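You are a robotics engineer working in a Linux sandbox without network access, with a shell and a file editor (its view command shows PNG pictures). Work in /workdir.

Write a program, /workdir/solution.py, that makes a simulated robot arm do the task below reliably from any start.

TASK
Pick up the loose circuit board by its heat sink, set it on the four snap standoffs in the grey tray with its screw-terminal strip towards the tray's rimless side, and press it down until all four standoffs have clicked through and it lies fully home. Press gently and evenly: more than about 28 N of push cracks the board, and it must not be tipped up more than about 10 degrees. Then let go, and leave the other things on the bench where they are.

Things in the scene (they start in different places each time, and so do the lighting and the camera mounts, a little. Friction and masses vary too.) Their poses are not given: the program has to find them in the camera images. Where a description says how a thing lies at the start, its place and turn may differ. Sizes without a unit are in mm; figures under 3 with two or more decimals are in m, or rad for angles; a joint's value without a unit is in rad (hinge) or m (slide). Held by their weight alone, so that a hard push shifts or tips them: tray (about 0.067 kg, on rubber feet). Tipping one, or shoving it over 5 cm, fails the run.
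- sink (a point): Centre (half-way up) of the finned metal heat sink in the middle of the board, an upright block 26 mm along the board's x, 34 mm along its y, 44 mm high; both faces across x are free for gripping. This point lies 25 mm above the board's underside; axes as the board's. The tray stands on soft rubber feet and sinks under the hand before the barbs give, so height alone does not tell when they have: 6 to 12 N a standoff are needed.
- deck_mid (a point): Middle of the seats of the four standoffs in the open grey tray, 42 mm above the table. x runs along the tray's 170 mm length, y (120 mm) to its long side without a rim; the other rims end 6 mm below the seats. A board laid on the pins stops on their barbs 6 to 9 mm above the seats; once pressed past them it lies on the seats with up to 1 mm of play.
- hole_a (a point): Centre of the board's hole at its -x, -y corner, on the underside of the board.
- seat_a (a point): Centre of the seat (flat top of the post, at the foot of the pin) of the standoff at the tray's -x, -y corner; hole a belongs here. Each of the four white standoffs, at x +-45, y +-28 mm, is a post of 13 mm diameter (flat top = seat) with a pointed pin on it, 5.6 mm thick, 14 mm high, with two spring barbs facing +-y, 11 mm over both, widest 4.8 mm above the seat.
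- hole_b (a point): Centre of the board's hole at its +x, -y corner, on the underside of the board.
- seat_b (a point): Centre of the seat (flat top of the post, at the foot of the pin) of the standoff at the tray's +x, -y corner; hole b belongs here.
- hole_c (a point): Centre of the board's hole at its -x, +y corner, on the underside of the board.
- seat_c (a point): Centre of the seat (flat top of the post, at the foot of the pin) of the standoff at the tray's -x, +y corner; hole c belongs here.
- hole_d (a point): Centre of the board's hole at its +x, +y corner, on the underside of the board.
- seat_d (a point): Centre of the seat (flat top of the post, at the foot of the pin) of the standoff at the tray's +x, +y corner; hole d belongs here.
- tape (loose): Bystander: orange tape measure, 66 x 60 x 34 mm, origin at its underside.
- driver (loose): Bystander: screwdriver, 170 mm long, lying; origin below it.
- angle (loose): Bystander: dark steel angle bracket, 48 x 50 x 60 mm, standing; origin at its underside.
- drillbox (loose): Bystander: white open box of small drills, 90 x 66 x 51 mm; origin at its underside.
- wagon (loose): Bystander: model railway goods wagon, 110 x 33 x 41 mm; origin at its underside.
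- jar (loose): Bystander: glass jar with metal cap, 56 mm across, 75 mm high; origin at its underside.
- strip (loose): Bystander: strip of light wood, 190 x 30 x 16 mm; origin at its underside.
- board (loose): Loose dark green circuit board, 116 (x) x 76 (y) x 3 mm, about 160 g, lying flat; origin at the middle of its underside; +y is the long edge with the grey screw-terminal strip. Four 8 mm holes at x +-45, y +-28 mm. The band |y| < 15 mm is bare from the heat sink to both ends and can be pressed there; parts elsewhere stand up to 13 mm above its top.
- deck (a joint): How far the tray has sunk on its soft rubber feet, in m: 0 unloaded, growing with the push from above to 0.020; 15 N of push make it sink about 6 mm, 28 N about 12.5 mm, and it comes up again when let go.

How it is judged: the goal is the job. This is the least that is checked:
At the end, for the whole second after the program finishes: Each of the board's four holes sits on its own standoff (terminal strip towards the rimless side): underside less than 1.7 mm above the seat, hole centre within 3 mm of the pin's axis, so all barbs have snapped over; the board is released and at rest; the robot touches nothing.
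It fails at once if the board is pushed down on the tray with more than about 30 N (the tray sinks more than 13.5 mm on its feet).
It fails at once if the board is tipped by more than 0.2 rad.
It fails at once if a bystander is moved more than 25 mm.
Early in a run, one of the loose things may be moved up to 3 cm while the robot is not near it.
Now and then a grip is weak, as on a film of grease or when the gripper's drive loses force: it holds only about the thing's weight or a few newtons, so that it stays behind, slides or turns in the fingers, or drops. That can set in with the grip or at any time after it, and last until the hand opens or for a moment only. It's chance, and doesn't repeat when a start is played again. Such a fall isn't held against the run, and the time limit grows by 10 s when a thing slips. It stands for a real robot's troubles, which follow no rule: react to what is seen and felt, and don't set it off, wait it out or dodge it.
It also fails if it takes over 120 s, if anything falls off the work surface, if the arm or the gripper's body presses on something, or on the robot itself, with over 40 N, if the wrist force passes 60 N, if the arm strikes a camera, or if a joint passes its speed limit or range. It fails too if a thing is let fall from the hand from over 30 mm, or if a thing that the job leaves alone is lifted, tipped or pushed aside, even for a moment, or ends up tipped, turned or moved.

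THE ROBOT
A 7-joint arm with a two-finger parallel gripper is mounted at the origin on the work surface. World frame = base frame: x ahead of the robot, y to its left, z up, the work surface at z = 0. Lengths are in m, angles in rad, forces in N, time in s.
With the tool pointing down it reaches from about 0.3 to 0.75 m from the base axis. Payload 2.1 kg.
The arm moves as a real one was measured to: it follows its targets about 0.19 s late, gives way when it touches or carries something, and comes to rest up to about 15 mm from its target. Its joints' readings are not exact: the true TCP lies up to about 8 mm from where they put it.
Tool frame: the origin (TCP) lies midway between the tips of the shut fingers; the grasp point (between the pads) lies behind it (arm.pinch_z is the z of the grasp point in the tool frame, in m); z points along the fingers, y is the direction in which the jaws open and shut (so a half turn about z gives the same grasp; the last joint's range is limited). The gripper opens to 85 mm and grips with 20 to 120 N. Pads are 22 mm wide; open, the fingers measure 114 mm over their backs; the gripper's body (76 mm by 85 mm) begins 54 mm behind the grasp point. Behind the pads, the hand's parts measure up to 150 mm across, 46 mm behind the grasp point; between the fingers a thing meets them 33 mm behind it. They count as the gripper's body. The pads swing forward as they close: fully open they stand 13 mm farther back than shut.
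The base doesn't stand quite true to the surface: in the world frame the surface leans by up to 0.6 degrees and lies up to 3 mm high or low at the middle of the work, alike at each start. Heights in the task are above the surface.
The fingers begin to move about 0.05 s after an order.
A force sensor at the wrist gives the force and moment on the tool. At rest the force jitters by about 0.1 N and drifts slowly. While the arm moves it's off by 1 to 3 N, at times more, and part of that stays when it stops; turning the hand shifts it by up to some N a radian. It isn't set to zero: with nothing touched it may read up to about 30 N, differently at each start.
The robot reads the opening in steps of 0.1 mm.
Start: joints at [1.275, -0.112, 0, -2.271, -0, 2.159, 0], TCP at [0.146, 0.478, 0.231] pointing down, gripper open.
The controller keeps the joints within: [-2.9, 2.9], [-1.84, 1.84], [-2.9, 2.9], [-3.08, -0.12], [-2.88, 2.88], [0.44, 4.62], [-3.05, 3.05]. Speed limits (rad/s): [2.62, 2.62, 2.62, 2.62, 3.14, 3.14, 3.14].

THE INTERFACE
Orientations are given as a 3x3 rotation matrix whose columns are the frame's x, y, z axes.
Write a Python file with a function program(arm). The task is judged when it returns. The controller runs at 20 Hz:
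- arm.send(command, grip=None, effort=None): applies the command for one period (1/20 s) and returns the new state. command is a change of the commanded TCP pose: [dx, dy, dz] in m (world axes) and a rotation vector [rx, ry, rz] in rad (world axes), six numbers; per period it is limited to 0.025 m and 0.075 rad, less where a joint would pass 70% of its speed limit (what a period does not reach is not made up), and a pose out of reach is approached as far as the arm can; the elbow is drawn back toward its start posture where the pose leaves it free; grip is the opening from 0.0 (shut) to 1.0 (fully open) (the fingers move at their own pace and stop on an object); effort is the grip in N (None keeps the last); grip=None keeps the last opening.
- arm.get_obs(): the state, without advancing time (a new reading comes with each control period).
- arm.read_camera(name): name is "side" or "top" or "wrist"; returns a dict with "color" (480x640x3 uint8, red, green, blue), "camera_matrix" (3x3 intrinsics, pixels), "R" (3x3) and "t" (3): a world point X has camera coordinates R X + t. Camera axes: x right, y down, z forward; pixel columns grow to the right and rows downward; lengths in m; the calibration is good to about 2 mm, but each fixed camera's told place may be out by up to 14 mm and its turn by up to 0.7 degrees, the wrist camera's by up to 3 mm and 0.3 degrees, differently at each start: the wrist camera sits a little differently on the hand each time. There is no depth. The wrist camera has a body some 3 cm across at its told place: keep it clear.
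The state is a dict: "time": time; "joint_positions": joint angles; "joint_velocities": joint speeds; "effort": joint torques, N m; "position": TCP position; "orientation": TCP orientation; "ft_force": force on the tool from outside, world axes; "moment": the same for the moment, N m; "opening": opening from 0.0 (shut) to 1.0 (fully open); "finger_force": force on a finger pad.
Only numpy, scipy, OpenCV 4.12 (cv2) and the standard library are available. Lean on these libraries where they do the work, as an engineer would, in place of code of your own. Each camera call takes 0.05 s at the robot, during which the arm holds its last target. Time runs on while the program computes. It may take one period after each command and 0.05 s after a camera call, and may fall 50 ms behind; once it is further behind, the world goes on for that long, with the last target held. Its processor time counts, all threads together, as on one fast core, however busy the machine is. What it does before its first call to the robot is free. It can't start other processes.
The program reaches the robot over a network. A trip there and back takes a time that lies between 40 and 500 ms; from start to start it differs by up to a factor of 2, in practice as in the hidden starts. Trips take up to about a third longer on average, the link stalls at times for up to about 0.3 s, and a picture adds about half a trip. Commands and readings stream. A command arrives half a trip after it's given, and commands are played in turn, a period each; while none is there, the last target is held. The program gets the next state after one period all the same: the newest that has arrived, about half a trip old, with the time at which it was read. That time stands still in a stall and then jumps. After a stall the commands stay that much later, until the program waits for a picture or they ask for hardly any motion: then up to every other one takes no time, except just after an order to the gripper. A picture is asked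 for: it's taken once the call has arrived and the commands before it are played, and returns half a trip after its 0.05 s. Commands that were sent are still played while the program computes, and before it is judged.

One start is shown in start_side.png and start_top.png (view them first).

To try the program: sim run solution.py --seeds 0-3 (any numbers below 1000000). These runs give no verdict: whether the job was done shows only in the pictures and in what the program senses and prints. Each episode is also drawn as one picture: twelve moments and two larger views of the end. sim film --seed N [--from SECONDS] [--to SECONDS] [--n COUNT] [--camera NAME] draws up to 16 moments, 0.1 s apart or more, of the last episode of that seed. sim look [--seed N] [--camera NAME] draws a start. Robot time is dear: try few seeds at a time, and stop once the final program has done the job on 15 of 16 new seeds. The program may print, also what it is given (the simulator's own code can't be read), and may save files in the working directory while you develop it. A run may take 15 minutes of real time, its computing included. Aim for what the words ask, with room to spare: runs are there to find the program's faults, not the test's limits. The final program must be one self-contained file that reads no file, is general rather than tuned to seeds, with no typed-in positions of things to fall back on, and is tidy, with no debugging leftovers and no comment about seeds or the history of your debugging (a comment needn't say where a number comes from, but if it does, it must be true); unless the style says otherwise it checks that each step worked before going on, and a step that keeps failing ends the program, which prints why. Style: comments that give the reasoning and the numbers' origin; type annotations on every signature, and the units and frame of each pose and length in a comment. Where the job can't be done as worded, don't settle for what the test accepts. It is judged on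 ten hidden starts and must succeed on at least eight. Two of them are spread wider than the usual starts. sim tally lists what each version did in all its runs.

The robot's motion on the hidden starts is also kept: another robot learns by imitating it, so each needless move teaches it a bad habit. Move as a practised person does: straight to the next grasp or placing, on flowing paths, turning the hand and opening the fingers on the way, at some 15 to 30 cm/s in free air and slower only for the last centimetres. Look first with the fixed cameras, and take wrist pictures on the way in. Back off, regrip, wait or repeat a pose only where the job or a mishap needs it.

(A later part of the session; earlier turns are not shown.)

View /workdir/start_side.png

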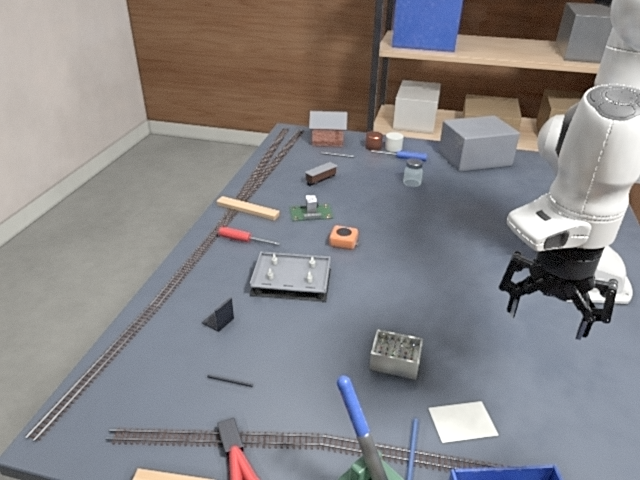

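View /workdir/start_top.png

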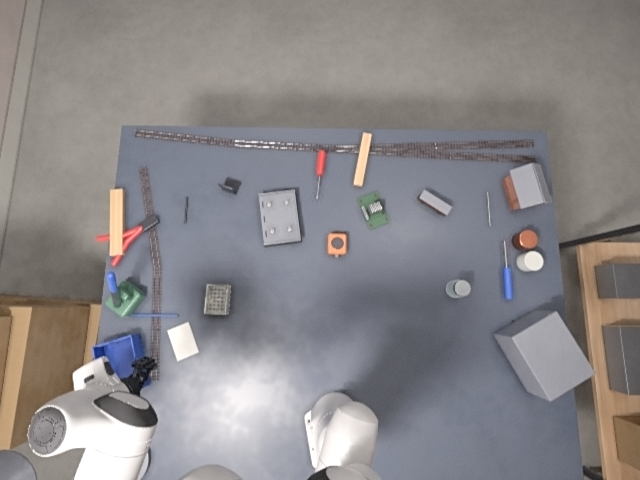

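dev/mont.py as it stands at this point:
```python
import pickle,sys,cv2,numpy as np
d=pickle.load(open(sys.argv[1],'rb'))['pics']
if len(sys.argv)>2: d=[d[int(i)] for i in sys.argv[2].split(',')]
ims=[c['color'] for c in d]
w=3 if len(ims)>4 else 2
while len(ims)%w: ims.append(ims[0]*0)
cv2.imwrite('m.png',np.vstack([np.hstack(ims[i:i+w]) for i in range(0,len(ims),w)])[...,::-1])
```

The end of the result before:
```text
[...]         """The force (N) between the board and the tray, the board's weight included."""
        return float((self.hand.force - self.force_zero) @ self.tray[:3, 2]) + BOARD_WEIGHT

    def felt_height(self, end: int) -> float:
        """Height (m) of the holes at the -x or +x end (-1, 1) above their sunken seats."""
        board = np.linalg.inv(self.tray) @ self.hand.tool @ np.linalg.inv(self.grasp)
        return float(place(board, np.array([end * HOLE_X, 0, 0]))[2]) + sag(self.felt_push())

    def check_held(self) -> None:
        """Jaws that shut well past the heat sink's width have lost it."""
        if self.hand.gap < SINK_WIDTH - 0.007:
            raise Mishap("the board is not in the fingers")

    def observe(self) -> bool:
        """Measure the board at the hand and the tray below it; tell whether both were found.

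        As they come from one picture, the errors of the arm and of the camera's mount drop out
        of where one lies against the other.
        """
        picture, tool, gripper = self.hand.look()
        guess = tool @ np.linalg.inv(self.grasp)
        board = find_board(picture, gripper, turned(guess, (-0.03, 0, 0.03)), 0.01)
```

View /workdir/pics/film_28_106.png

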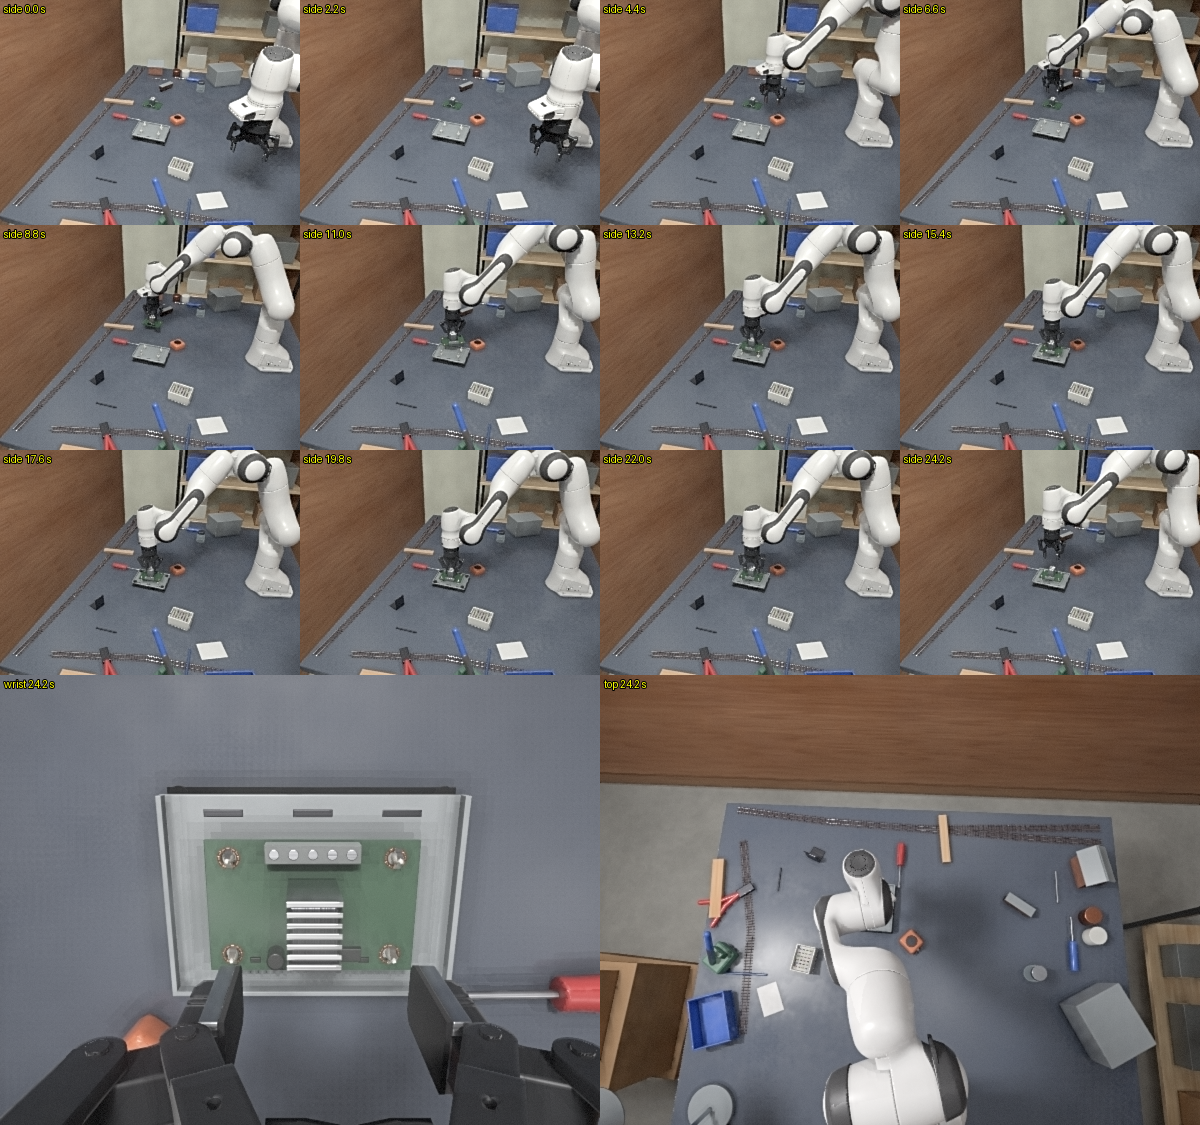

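```bash
cd /workdir && sim run solution.py --seeds 108-111
```

```text
seed 108: ran (20.32 s, 0.31 s of it while the program computed)
  peaks (forces smoothed over 0.04 s; joint_speed as a share of its limit): {'wrist_N': 18.74, 'joint_speed': 0.32}
  printed:
    The board is home on all four standoffs.
seed 109: ran (27.42 s, 0.59 s of it while the program computed)
  peaks (forces smoothed over 0.04 s; joint_speed as a share of its limit): {'wrist_N': 14.68, 'joint_speed': 0.5}
  printed:
    Attempt 1: the board is not in the fingers.
    The board is home on all four standoffs.
seed 110: ran (22.92 s, 0.31 s of it while the program computed)
  peaks (forces smoothed over 0.04 s; joint_speed as a share of its limit): {'wrist_N': 21.18, 'joint_speed': 0.53}
  printed:
    The board is home on all four standoffs.
seed 111: ran (20.33 s, 0.3 s of it while the program computed)
  peaks (forces smoothed over 0.04 s; joint_speed as a share of its limit): {'wrist_N': 19.77, 'joint_speed': 0.53}
  printed:
    The board is home on all four standoffs.
seed 108 drawn, picture: /workdir/pics/film_32_108.png
seed 109 drawn, picture: /workdir/pics/film_32_109.png
seed 110 drawn, picture: /workdir/pics/film_32_110.png
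seed 111 drawn, picture: /workdir/pics/film_32_111.png
4 run
```

View /workdir/pics/film_32_109.png

```bash
cd /workdir && sim film --seed 109 --from 4 --to 16 --n 16 --camera wrist
```

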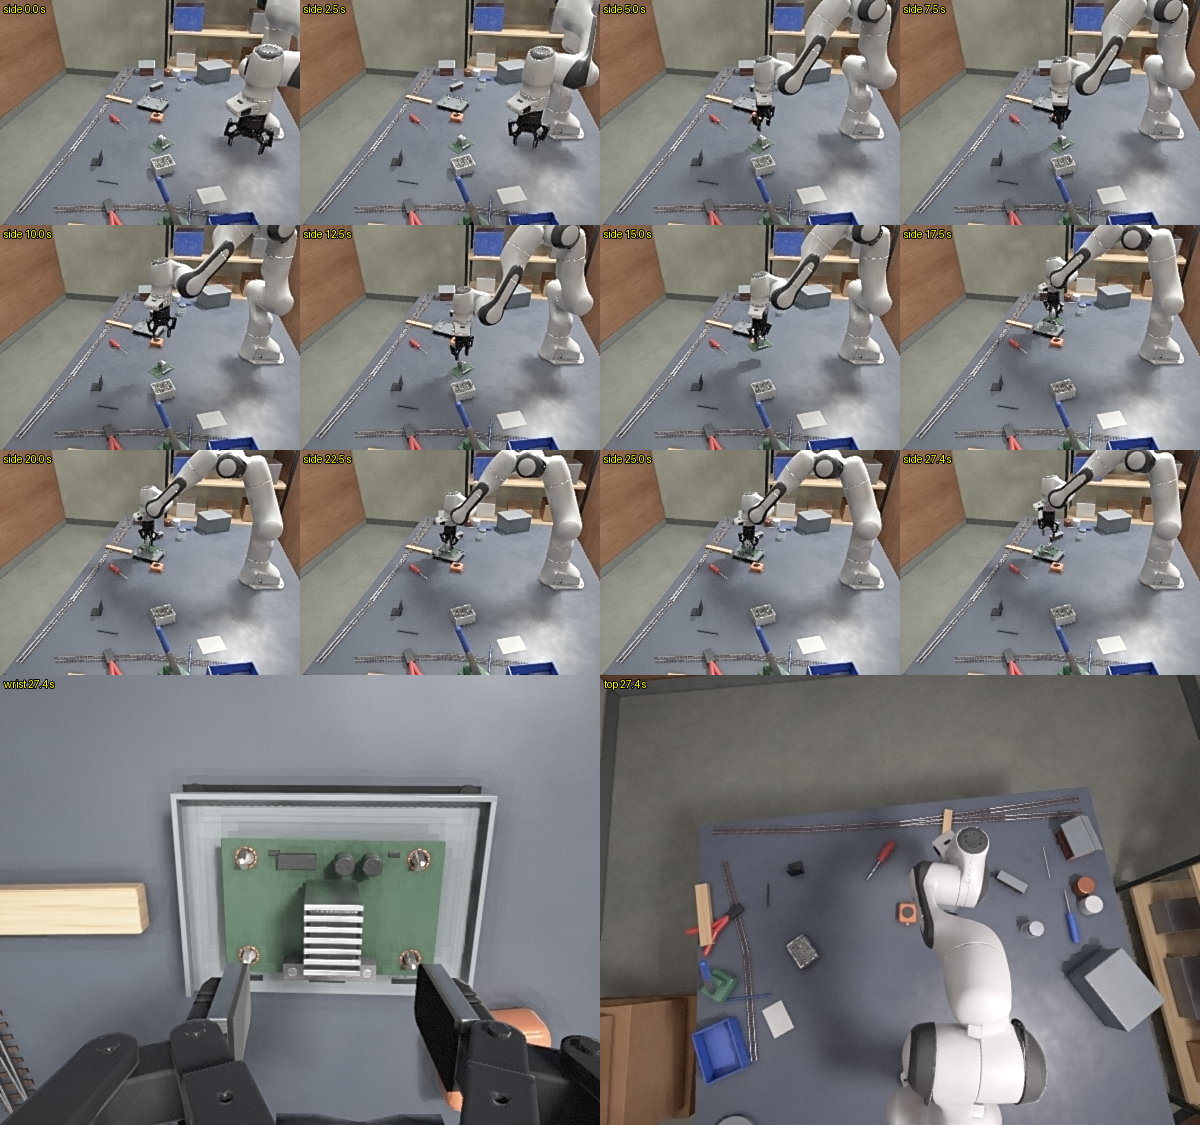

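```text
picture: /workdir/pics/part_1_109.png
```

View /workdir/pics/part_1_109.png

```bash
cd /workdir && sim film --seed 109 --from 19.5 --to 27 --n 6 --camera wrist
```

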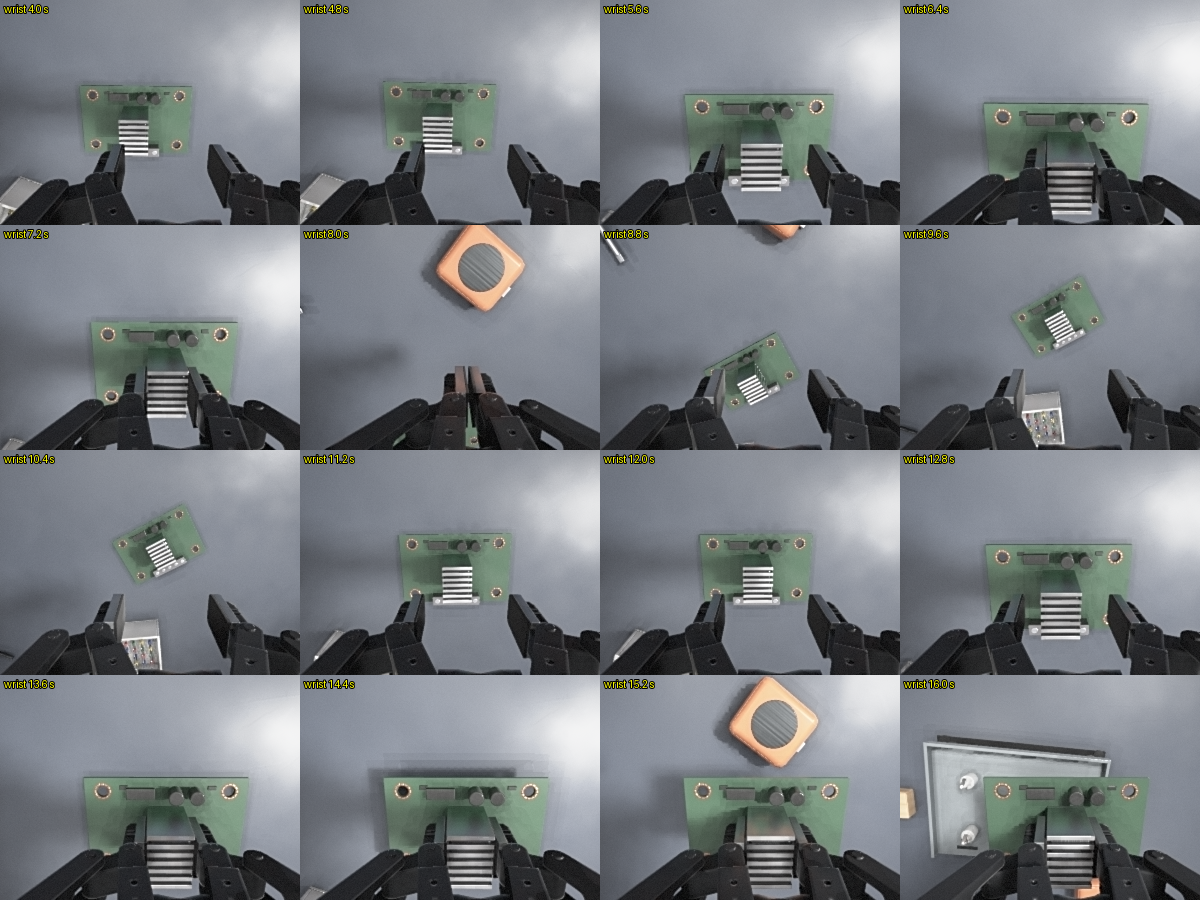

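```text
picture: /workdir/pics/part_2_109.png
```

View /workdir/pics/part_2_109.png

```bash
cd /workdir && sim run solution.py --seeds 112-115
```

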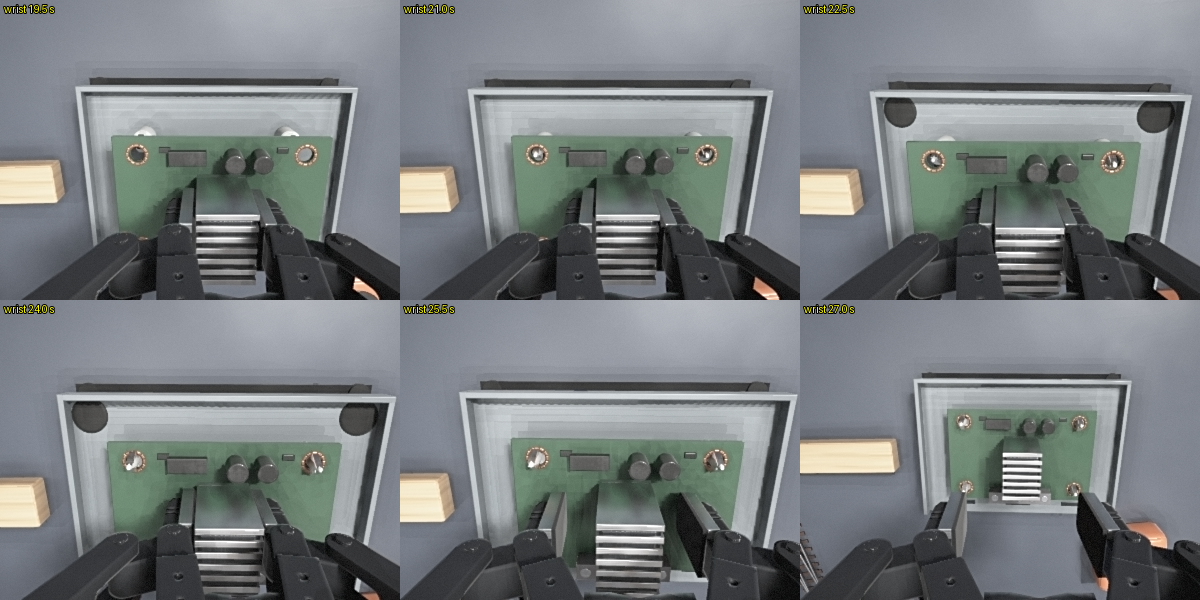

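```text
seed 112: ran (22.17 s, 0.48 s of it while the program computed)
  peaks (forces smoothed over 0.04 s; joint_speed as a share of its limit): {'wrist_N': 20.48, 'joint_speed': 0.44}
  printed:
    The board is home on all four standoffs.
seed 113: ran (21.25 s, 0.32 s of it while the program computed)
  peaks (forces smoothed over 0.04 s; joint_speed as a share of its limit): {'wrist_N': 20.71, 'joint_speed': 0.27}
  printed:
    The board is home on all four standoffs.
seed 114: ran (21.27 s, 0.32 s of it while the program computed)
  peaks (forces smoothed over 0.04 s; joint_speed as a share of its limit): {'wrist_N': 20.04, 'joint_speed': 0.3}
  printed:
    The board is home on all four standoffs.
seed 115: ran (23.46 s, 0.31 s of it while the program computed)
  peaks (forces smoothed over 0.04 s; joint_speed as a share of its limit): {'wrist_N': 20.71, 'joint_speed': 0.5}
  printed:
    The board is home on all four standoffs.
seed 112 drawn, picture: /workdir/pics/film_36_112.png
seed 113 drawn, picture: /workdir/pics/film_36_113.png
seed 114 drawn, picture: /workdir/pics/film_36_114.png
seed 115 drawn, picture: /workdir/pics/film_36_115.png
4 run
```

```bash
cd /workdir && cat > dev/mont.py <<'E'
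import cv2,glob,numpy as np
fs=[sorted(glob.glob(f'pics/film_*_{s}.png'))[-1] for s in range(100,116)]
ims=[cv2.imread(f) for f in fs]
for k in range(2):
    t=[]
    for s,im in list(zip(range(100,116),ims))[8*k:8*k+8]:
        c=cv2.resize(im[675+90:675+350,130:520],None,fx=1.3,fy=1.3,interpolation=cv2.INTER_CUBIC)
        cv2.putText(c,str(s),(5,20),0,0.7,(0,255,255),2); t.append(c)
    t.append(np.zeros_like(t[0]))
    cv2.imwrite(f'end{k}.png',np.vstack([np.hstack(t[i:i+3]) for i in (0,3,6)]))
t=[]
for s,im in zip(range(100,116),ims):
    a,b=im[0:225,0:300],im[450:675,900:1200]
    d=cv2.absdiff(cv2.GaussianBlur(a,(0,0),.7),cv2.GaussianBlur(b,(0,0),.7))
    c=cv2.resize(np.clip(d.astype(int)*3+a//4,0,255).astype(np.uint8)[40:225,50:300],None,fx=1.6,fy=1.6)
    cv2.putText(c,str(s),(5,20),0,0.7,(0,255,255),2); t.append(c)
cv2.imwrite('diff.png',np.vstack([np.hstack(t[i:i+4]) for i in range(0,16,4)]))
E
python3 dev/mont.py; sim tally
```

View /workdir/end0.png

View /workdir/end1.png

View /workdir/diff.png

```text
versions 1-1: 1 runs
version 2, dev/p1.py: 1 runs, on seeds 0; peak wrist force 1 N, highest fall 0 mm, largest shift of a thing to be left alone 0 mm
version 3, dev/p2.py: 1 runs, on seeds 0; peak wrist force 6 N, highest fall 0 mm, largest shift of a thing to be left alone 0 mm
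version 4, dev/try.py: 1 runs, on seeds 1; peak wrist force 18 N, highest fall 0 mm, largest shift of a thing to be left alone 0 mm
version 5, dev/try.py: 3 runs, on seeds 2-4; peak wrist force 22 N, highest fall 0 mm, largest shift of a thing to be left alone 0 mm
version 6, dev/try.py: 3 runs, on seeds 5-7; peak wrist force 21 N, highest fall 0 mm, largest shift of a thing to be left alone 0 mm
version 7, dev/try_stay.py: 1 runs, on seeds 8; peak wrist force 12 N, highest fall 0 mm, largest shift of a thing to be left alone 0 mm
version 8, dev/try_drop.py: 1 runs, on seeds 9; peak wrist force 18 N, highest fall 41 mm, largest shift of a thing to be left alone 0 mm
version 9, dev/try_over.py: 1 runs, on seeds 10; peak wrist force 20 N, highest fall 20 mm, largest shift of a thing to be left alone 0 mm
version 10, dev/try_miss.py: 1 runs, on seeds 11; peak wrist force 20 N, highest fall 0 mm, largest shift of a thing to be left alone 0 mm
version 11, dev/try_half.py: 1 runs, on seeds 12; peak wrist force 14 N, highest fall 0 mm, largest shift of a thing to be left alone 0 mm
version 12, dev/try.py: 5 runs, on seeds 8,13-15,23; peak wrist force 22 N, highest fall 0 mm, largest shift of a thing to be left alone 0 mm
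version 13, solution.py as it stands: 16 runs, on seeds 100-115; peak wrist force 21 N, highest fall 0 mm, largest shift of a thing to be left alone 0 mm
```

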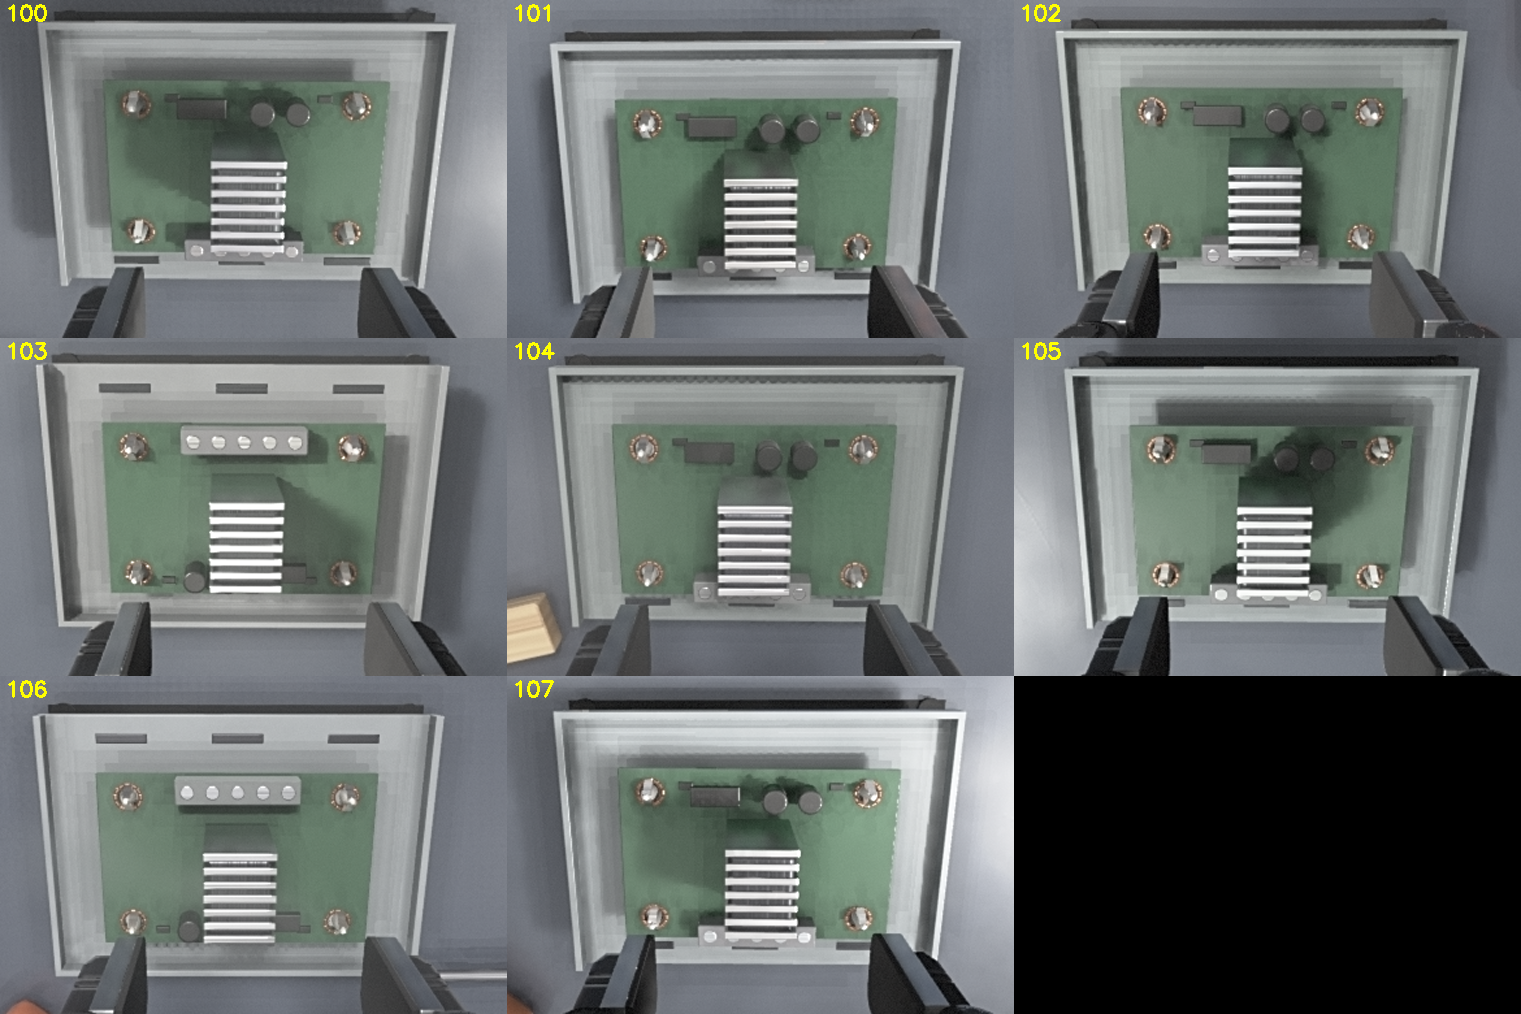

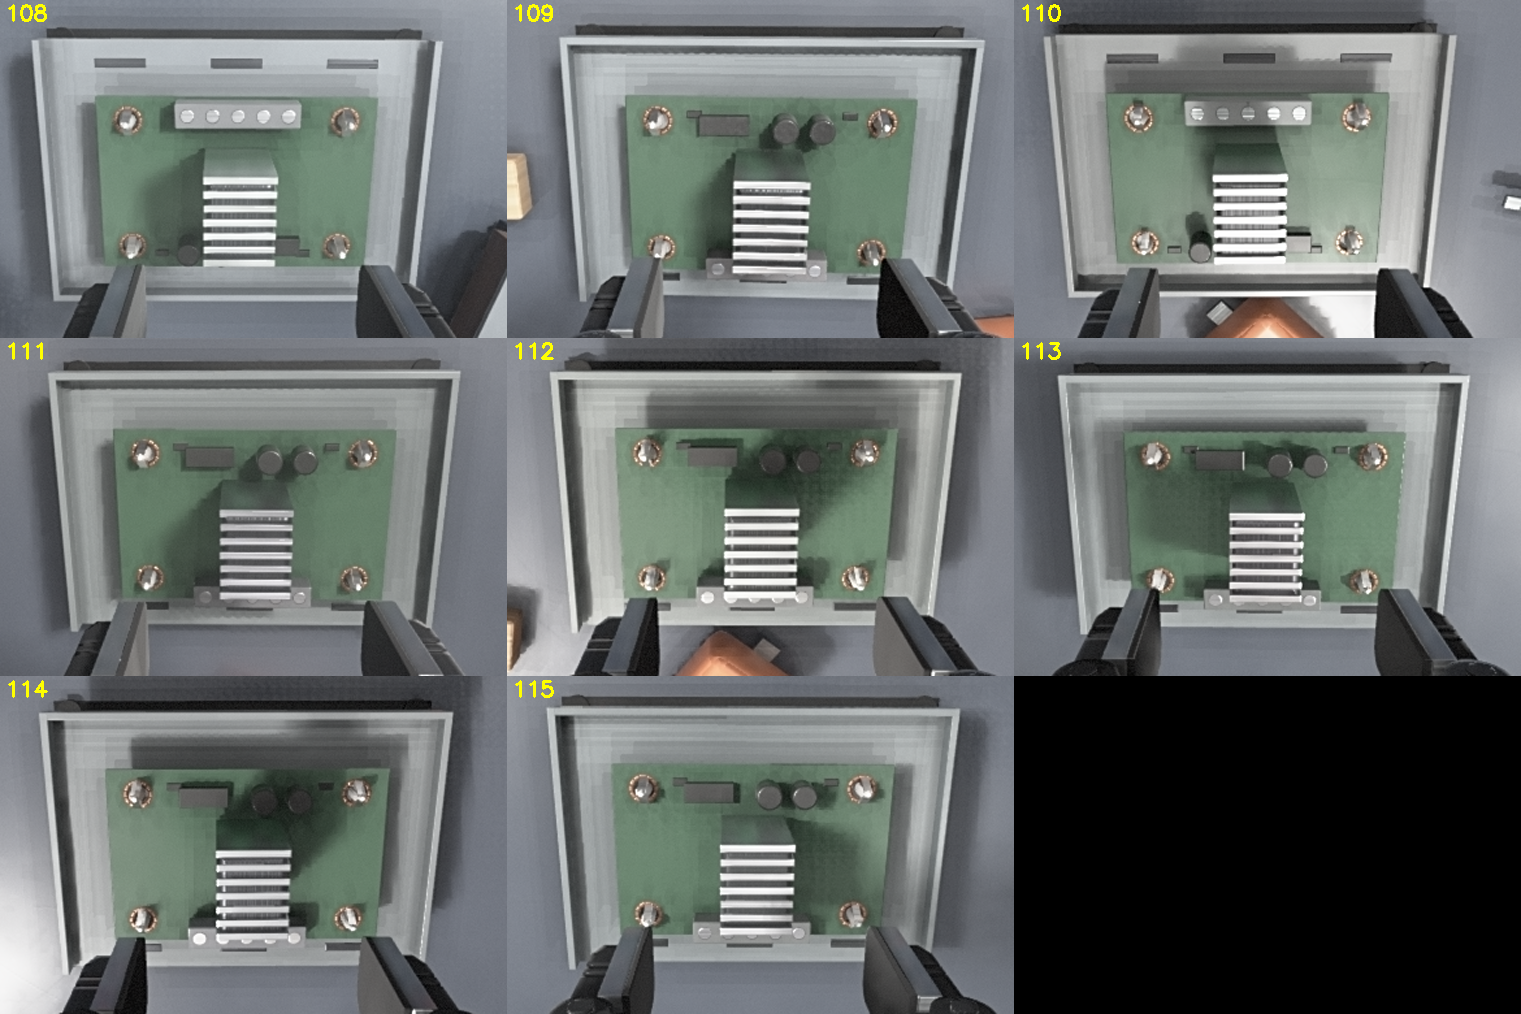

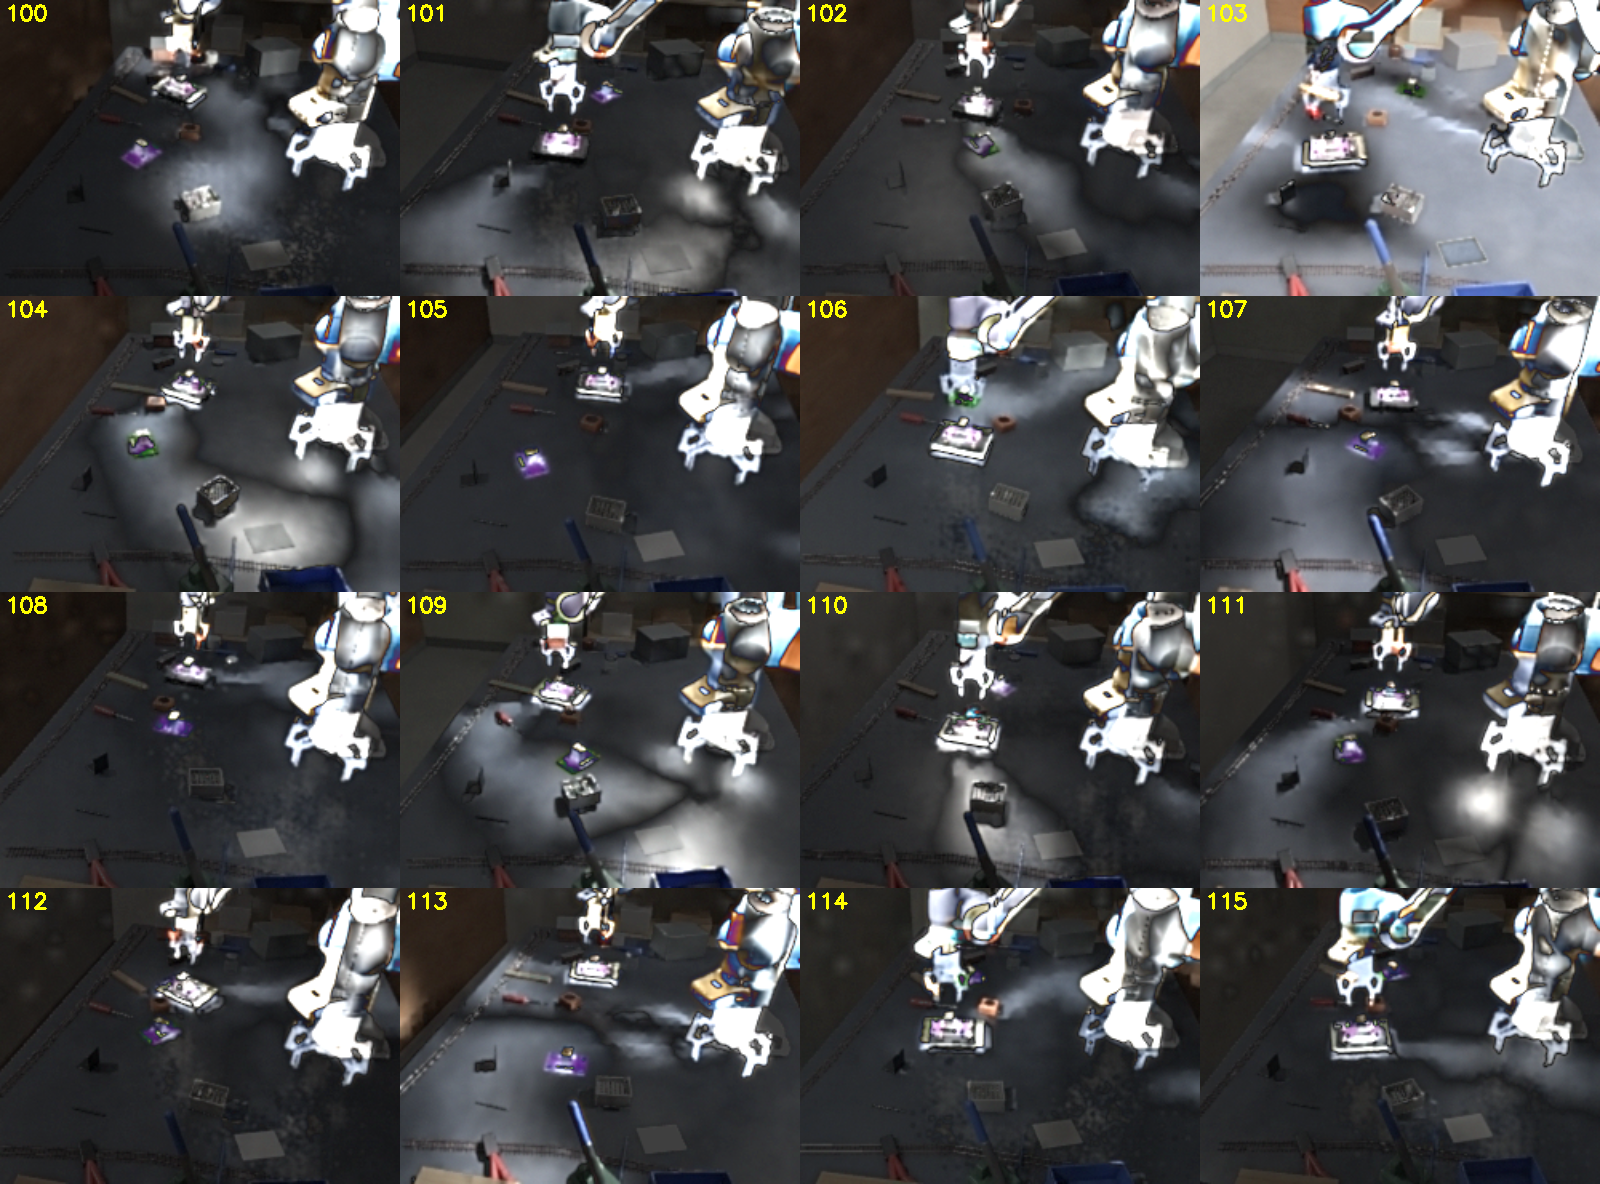

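```bash
cd /workdir && sim film --seed 115 --from 0 --to 23.4 --n 4 --camera side; sim film --seed 114 --from 0 --to 2.4 --n 4 --camera side; sim film --seed 110 --from 0 --to 22.8 --n 4 --camera side;  python3 - <<'E'
import cv2,glob,numpy as np
rows=[]
for s,(cx,cy) in {106:(150,130),110:(155,130),114:(145,133),115:(150,133)}.items():
    im=cv2.imread(sorted(glob.glob(f'pics/film_*_{s}.png'))[-1])
    t=[]
    for k in (0,1,2,4,5,6,9,11):
        f=im[225*(k//4):225*(k//4)+225,300*(k%4):300*(k%4)+300]
        c=cv2.resize(f[cy-25:cy+20,cx-30:cx+30],None,fx=3.3,fy=3.3,interpolation=cv2.INTER_CUBIC)
        cv2.line(c,(0,100),(200,100),(0,255,255),1);cv2.line(c,(40,0),(40,200),(0,255,255),1)
        cv2.putText(c,f'{s}/{k}',(45,12),0,0.45,(0,255,255),1);t.append(c)
    rows.append(np.hstack(t))
cv2.imwrite('m.png',np.vstack(rows))
E
```

View /workdir/m.png

```text
picture: /workdir/pics/part_3_115.png
picture: /workdir/pics/part_4_114.png
picture: /workdir/pics/part_5_110.png
```

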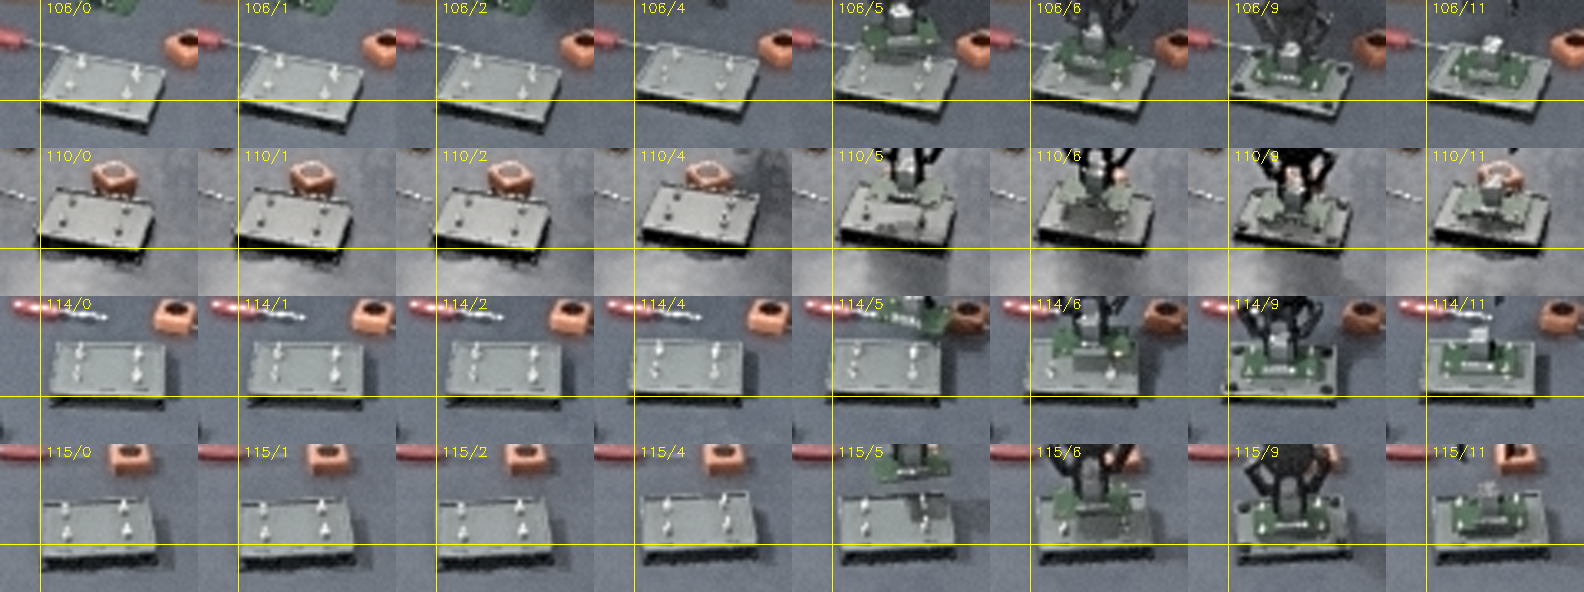

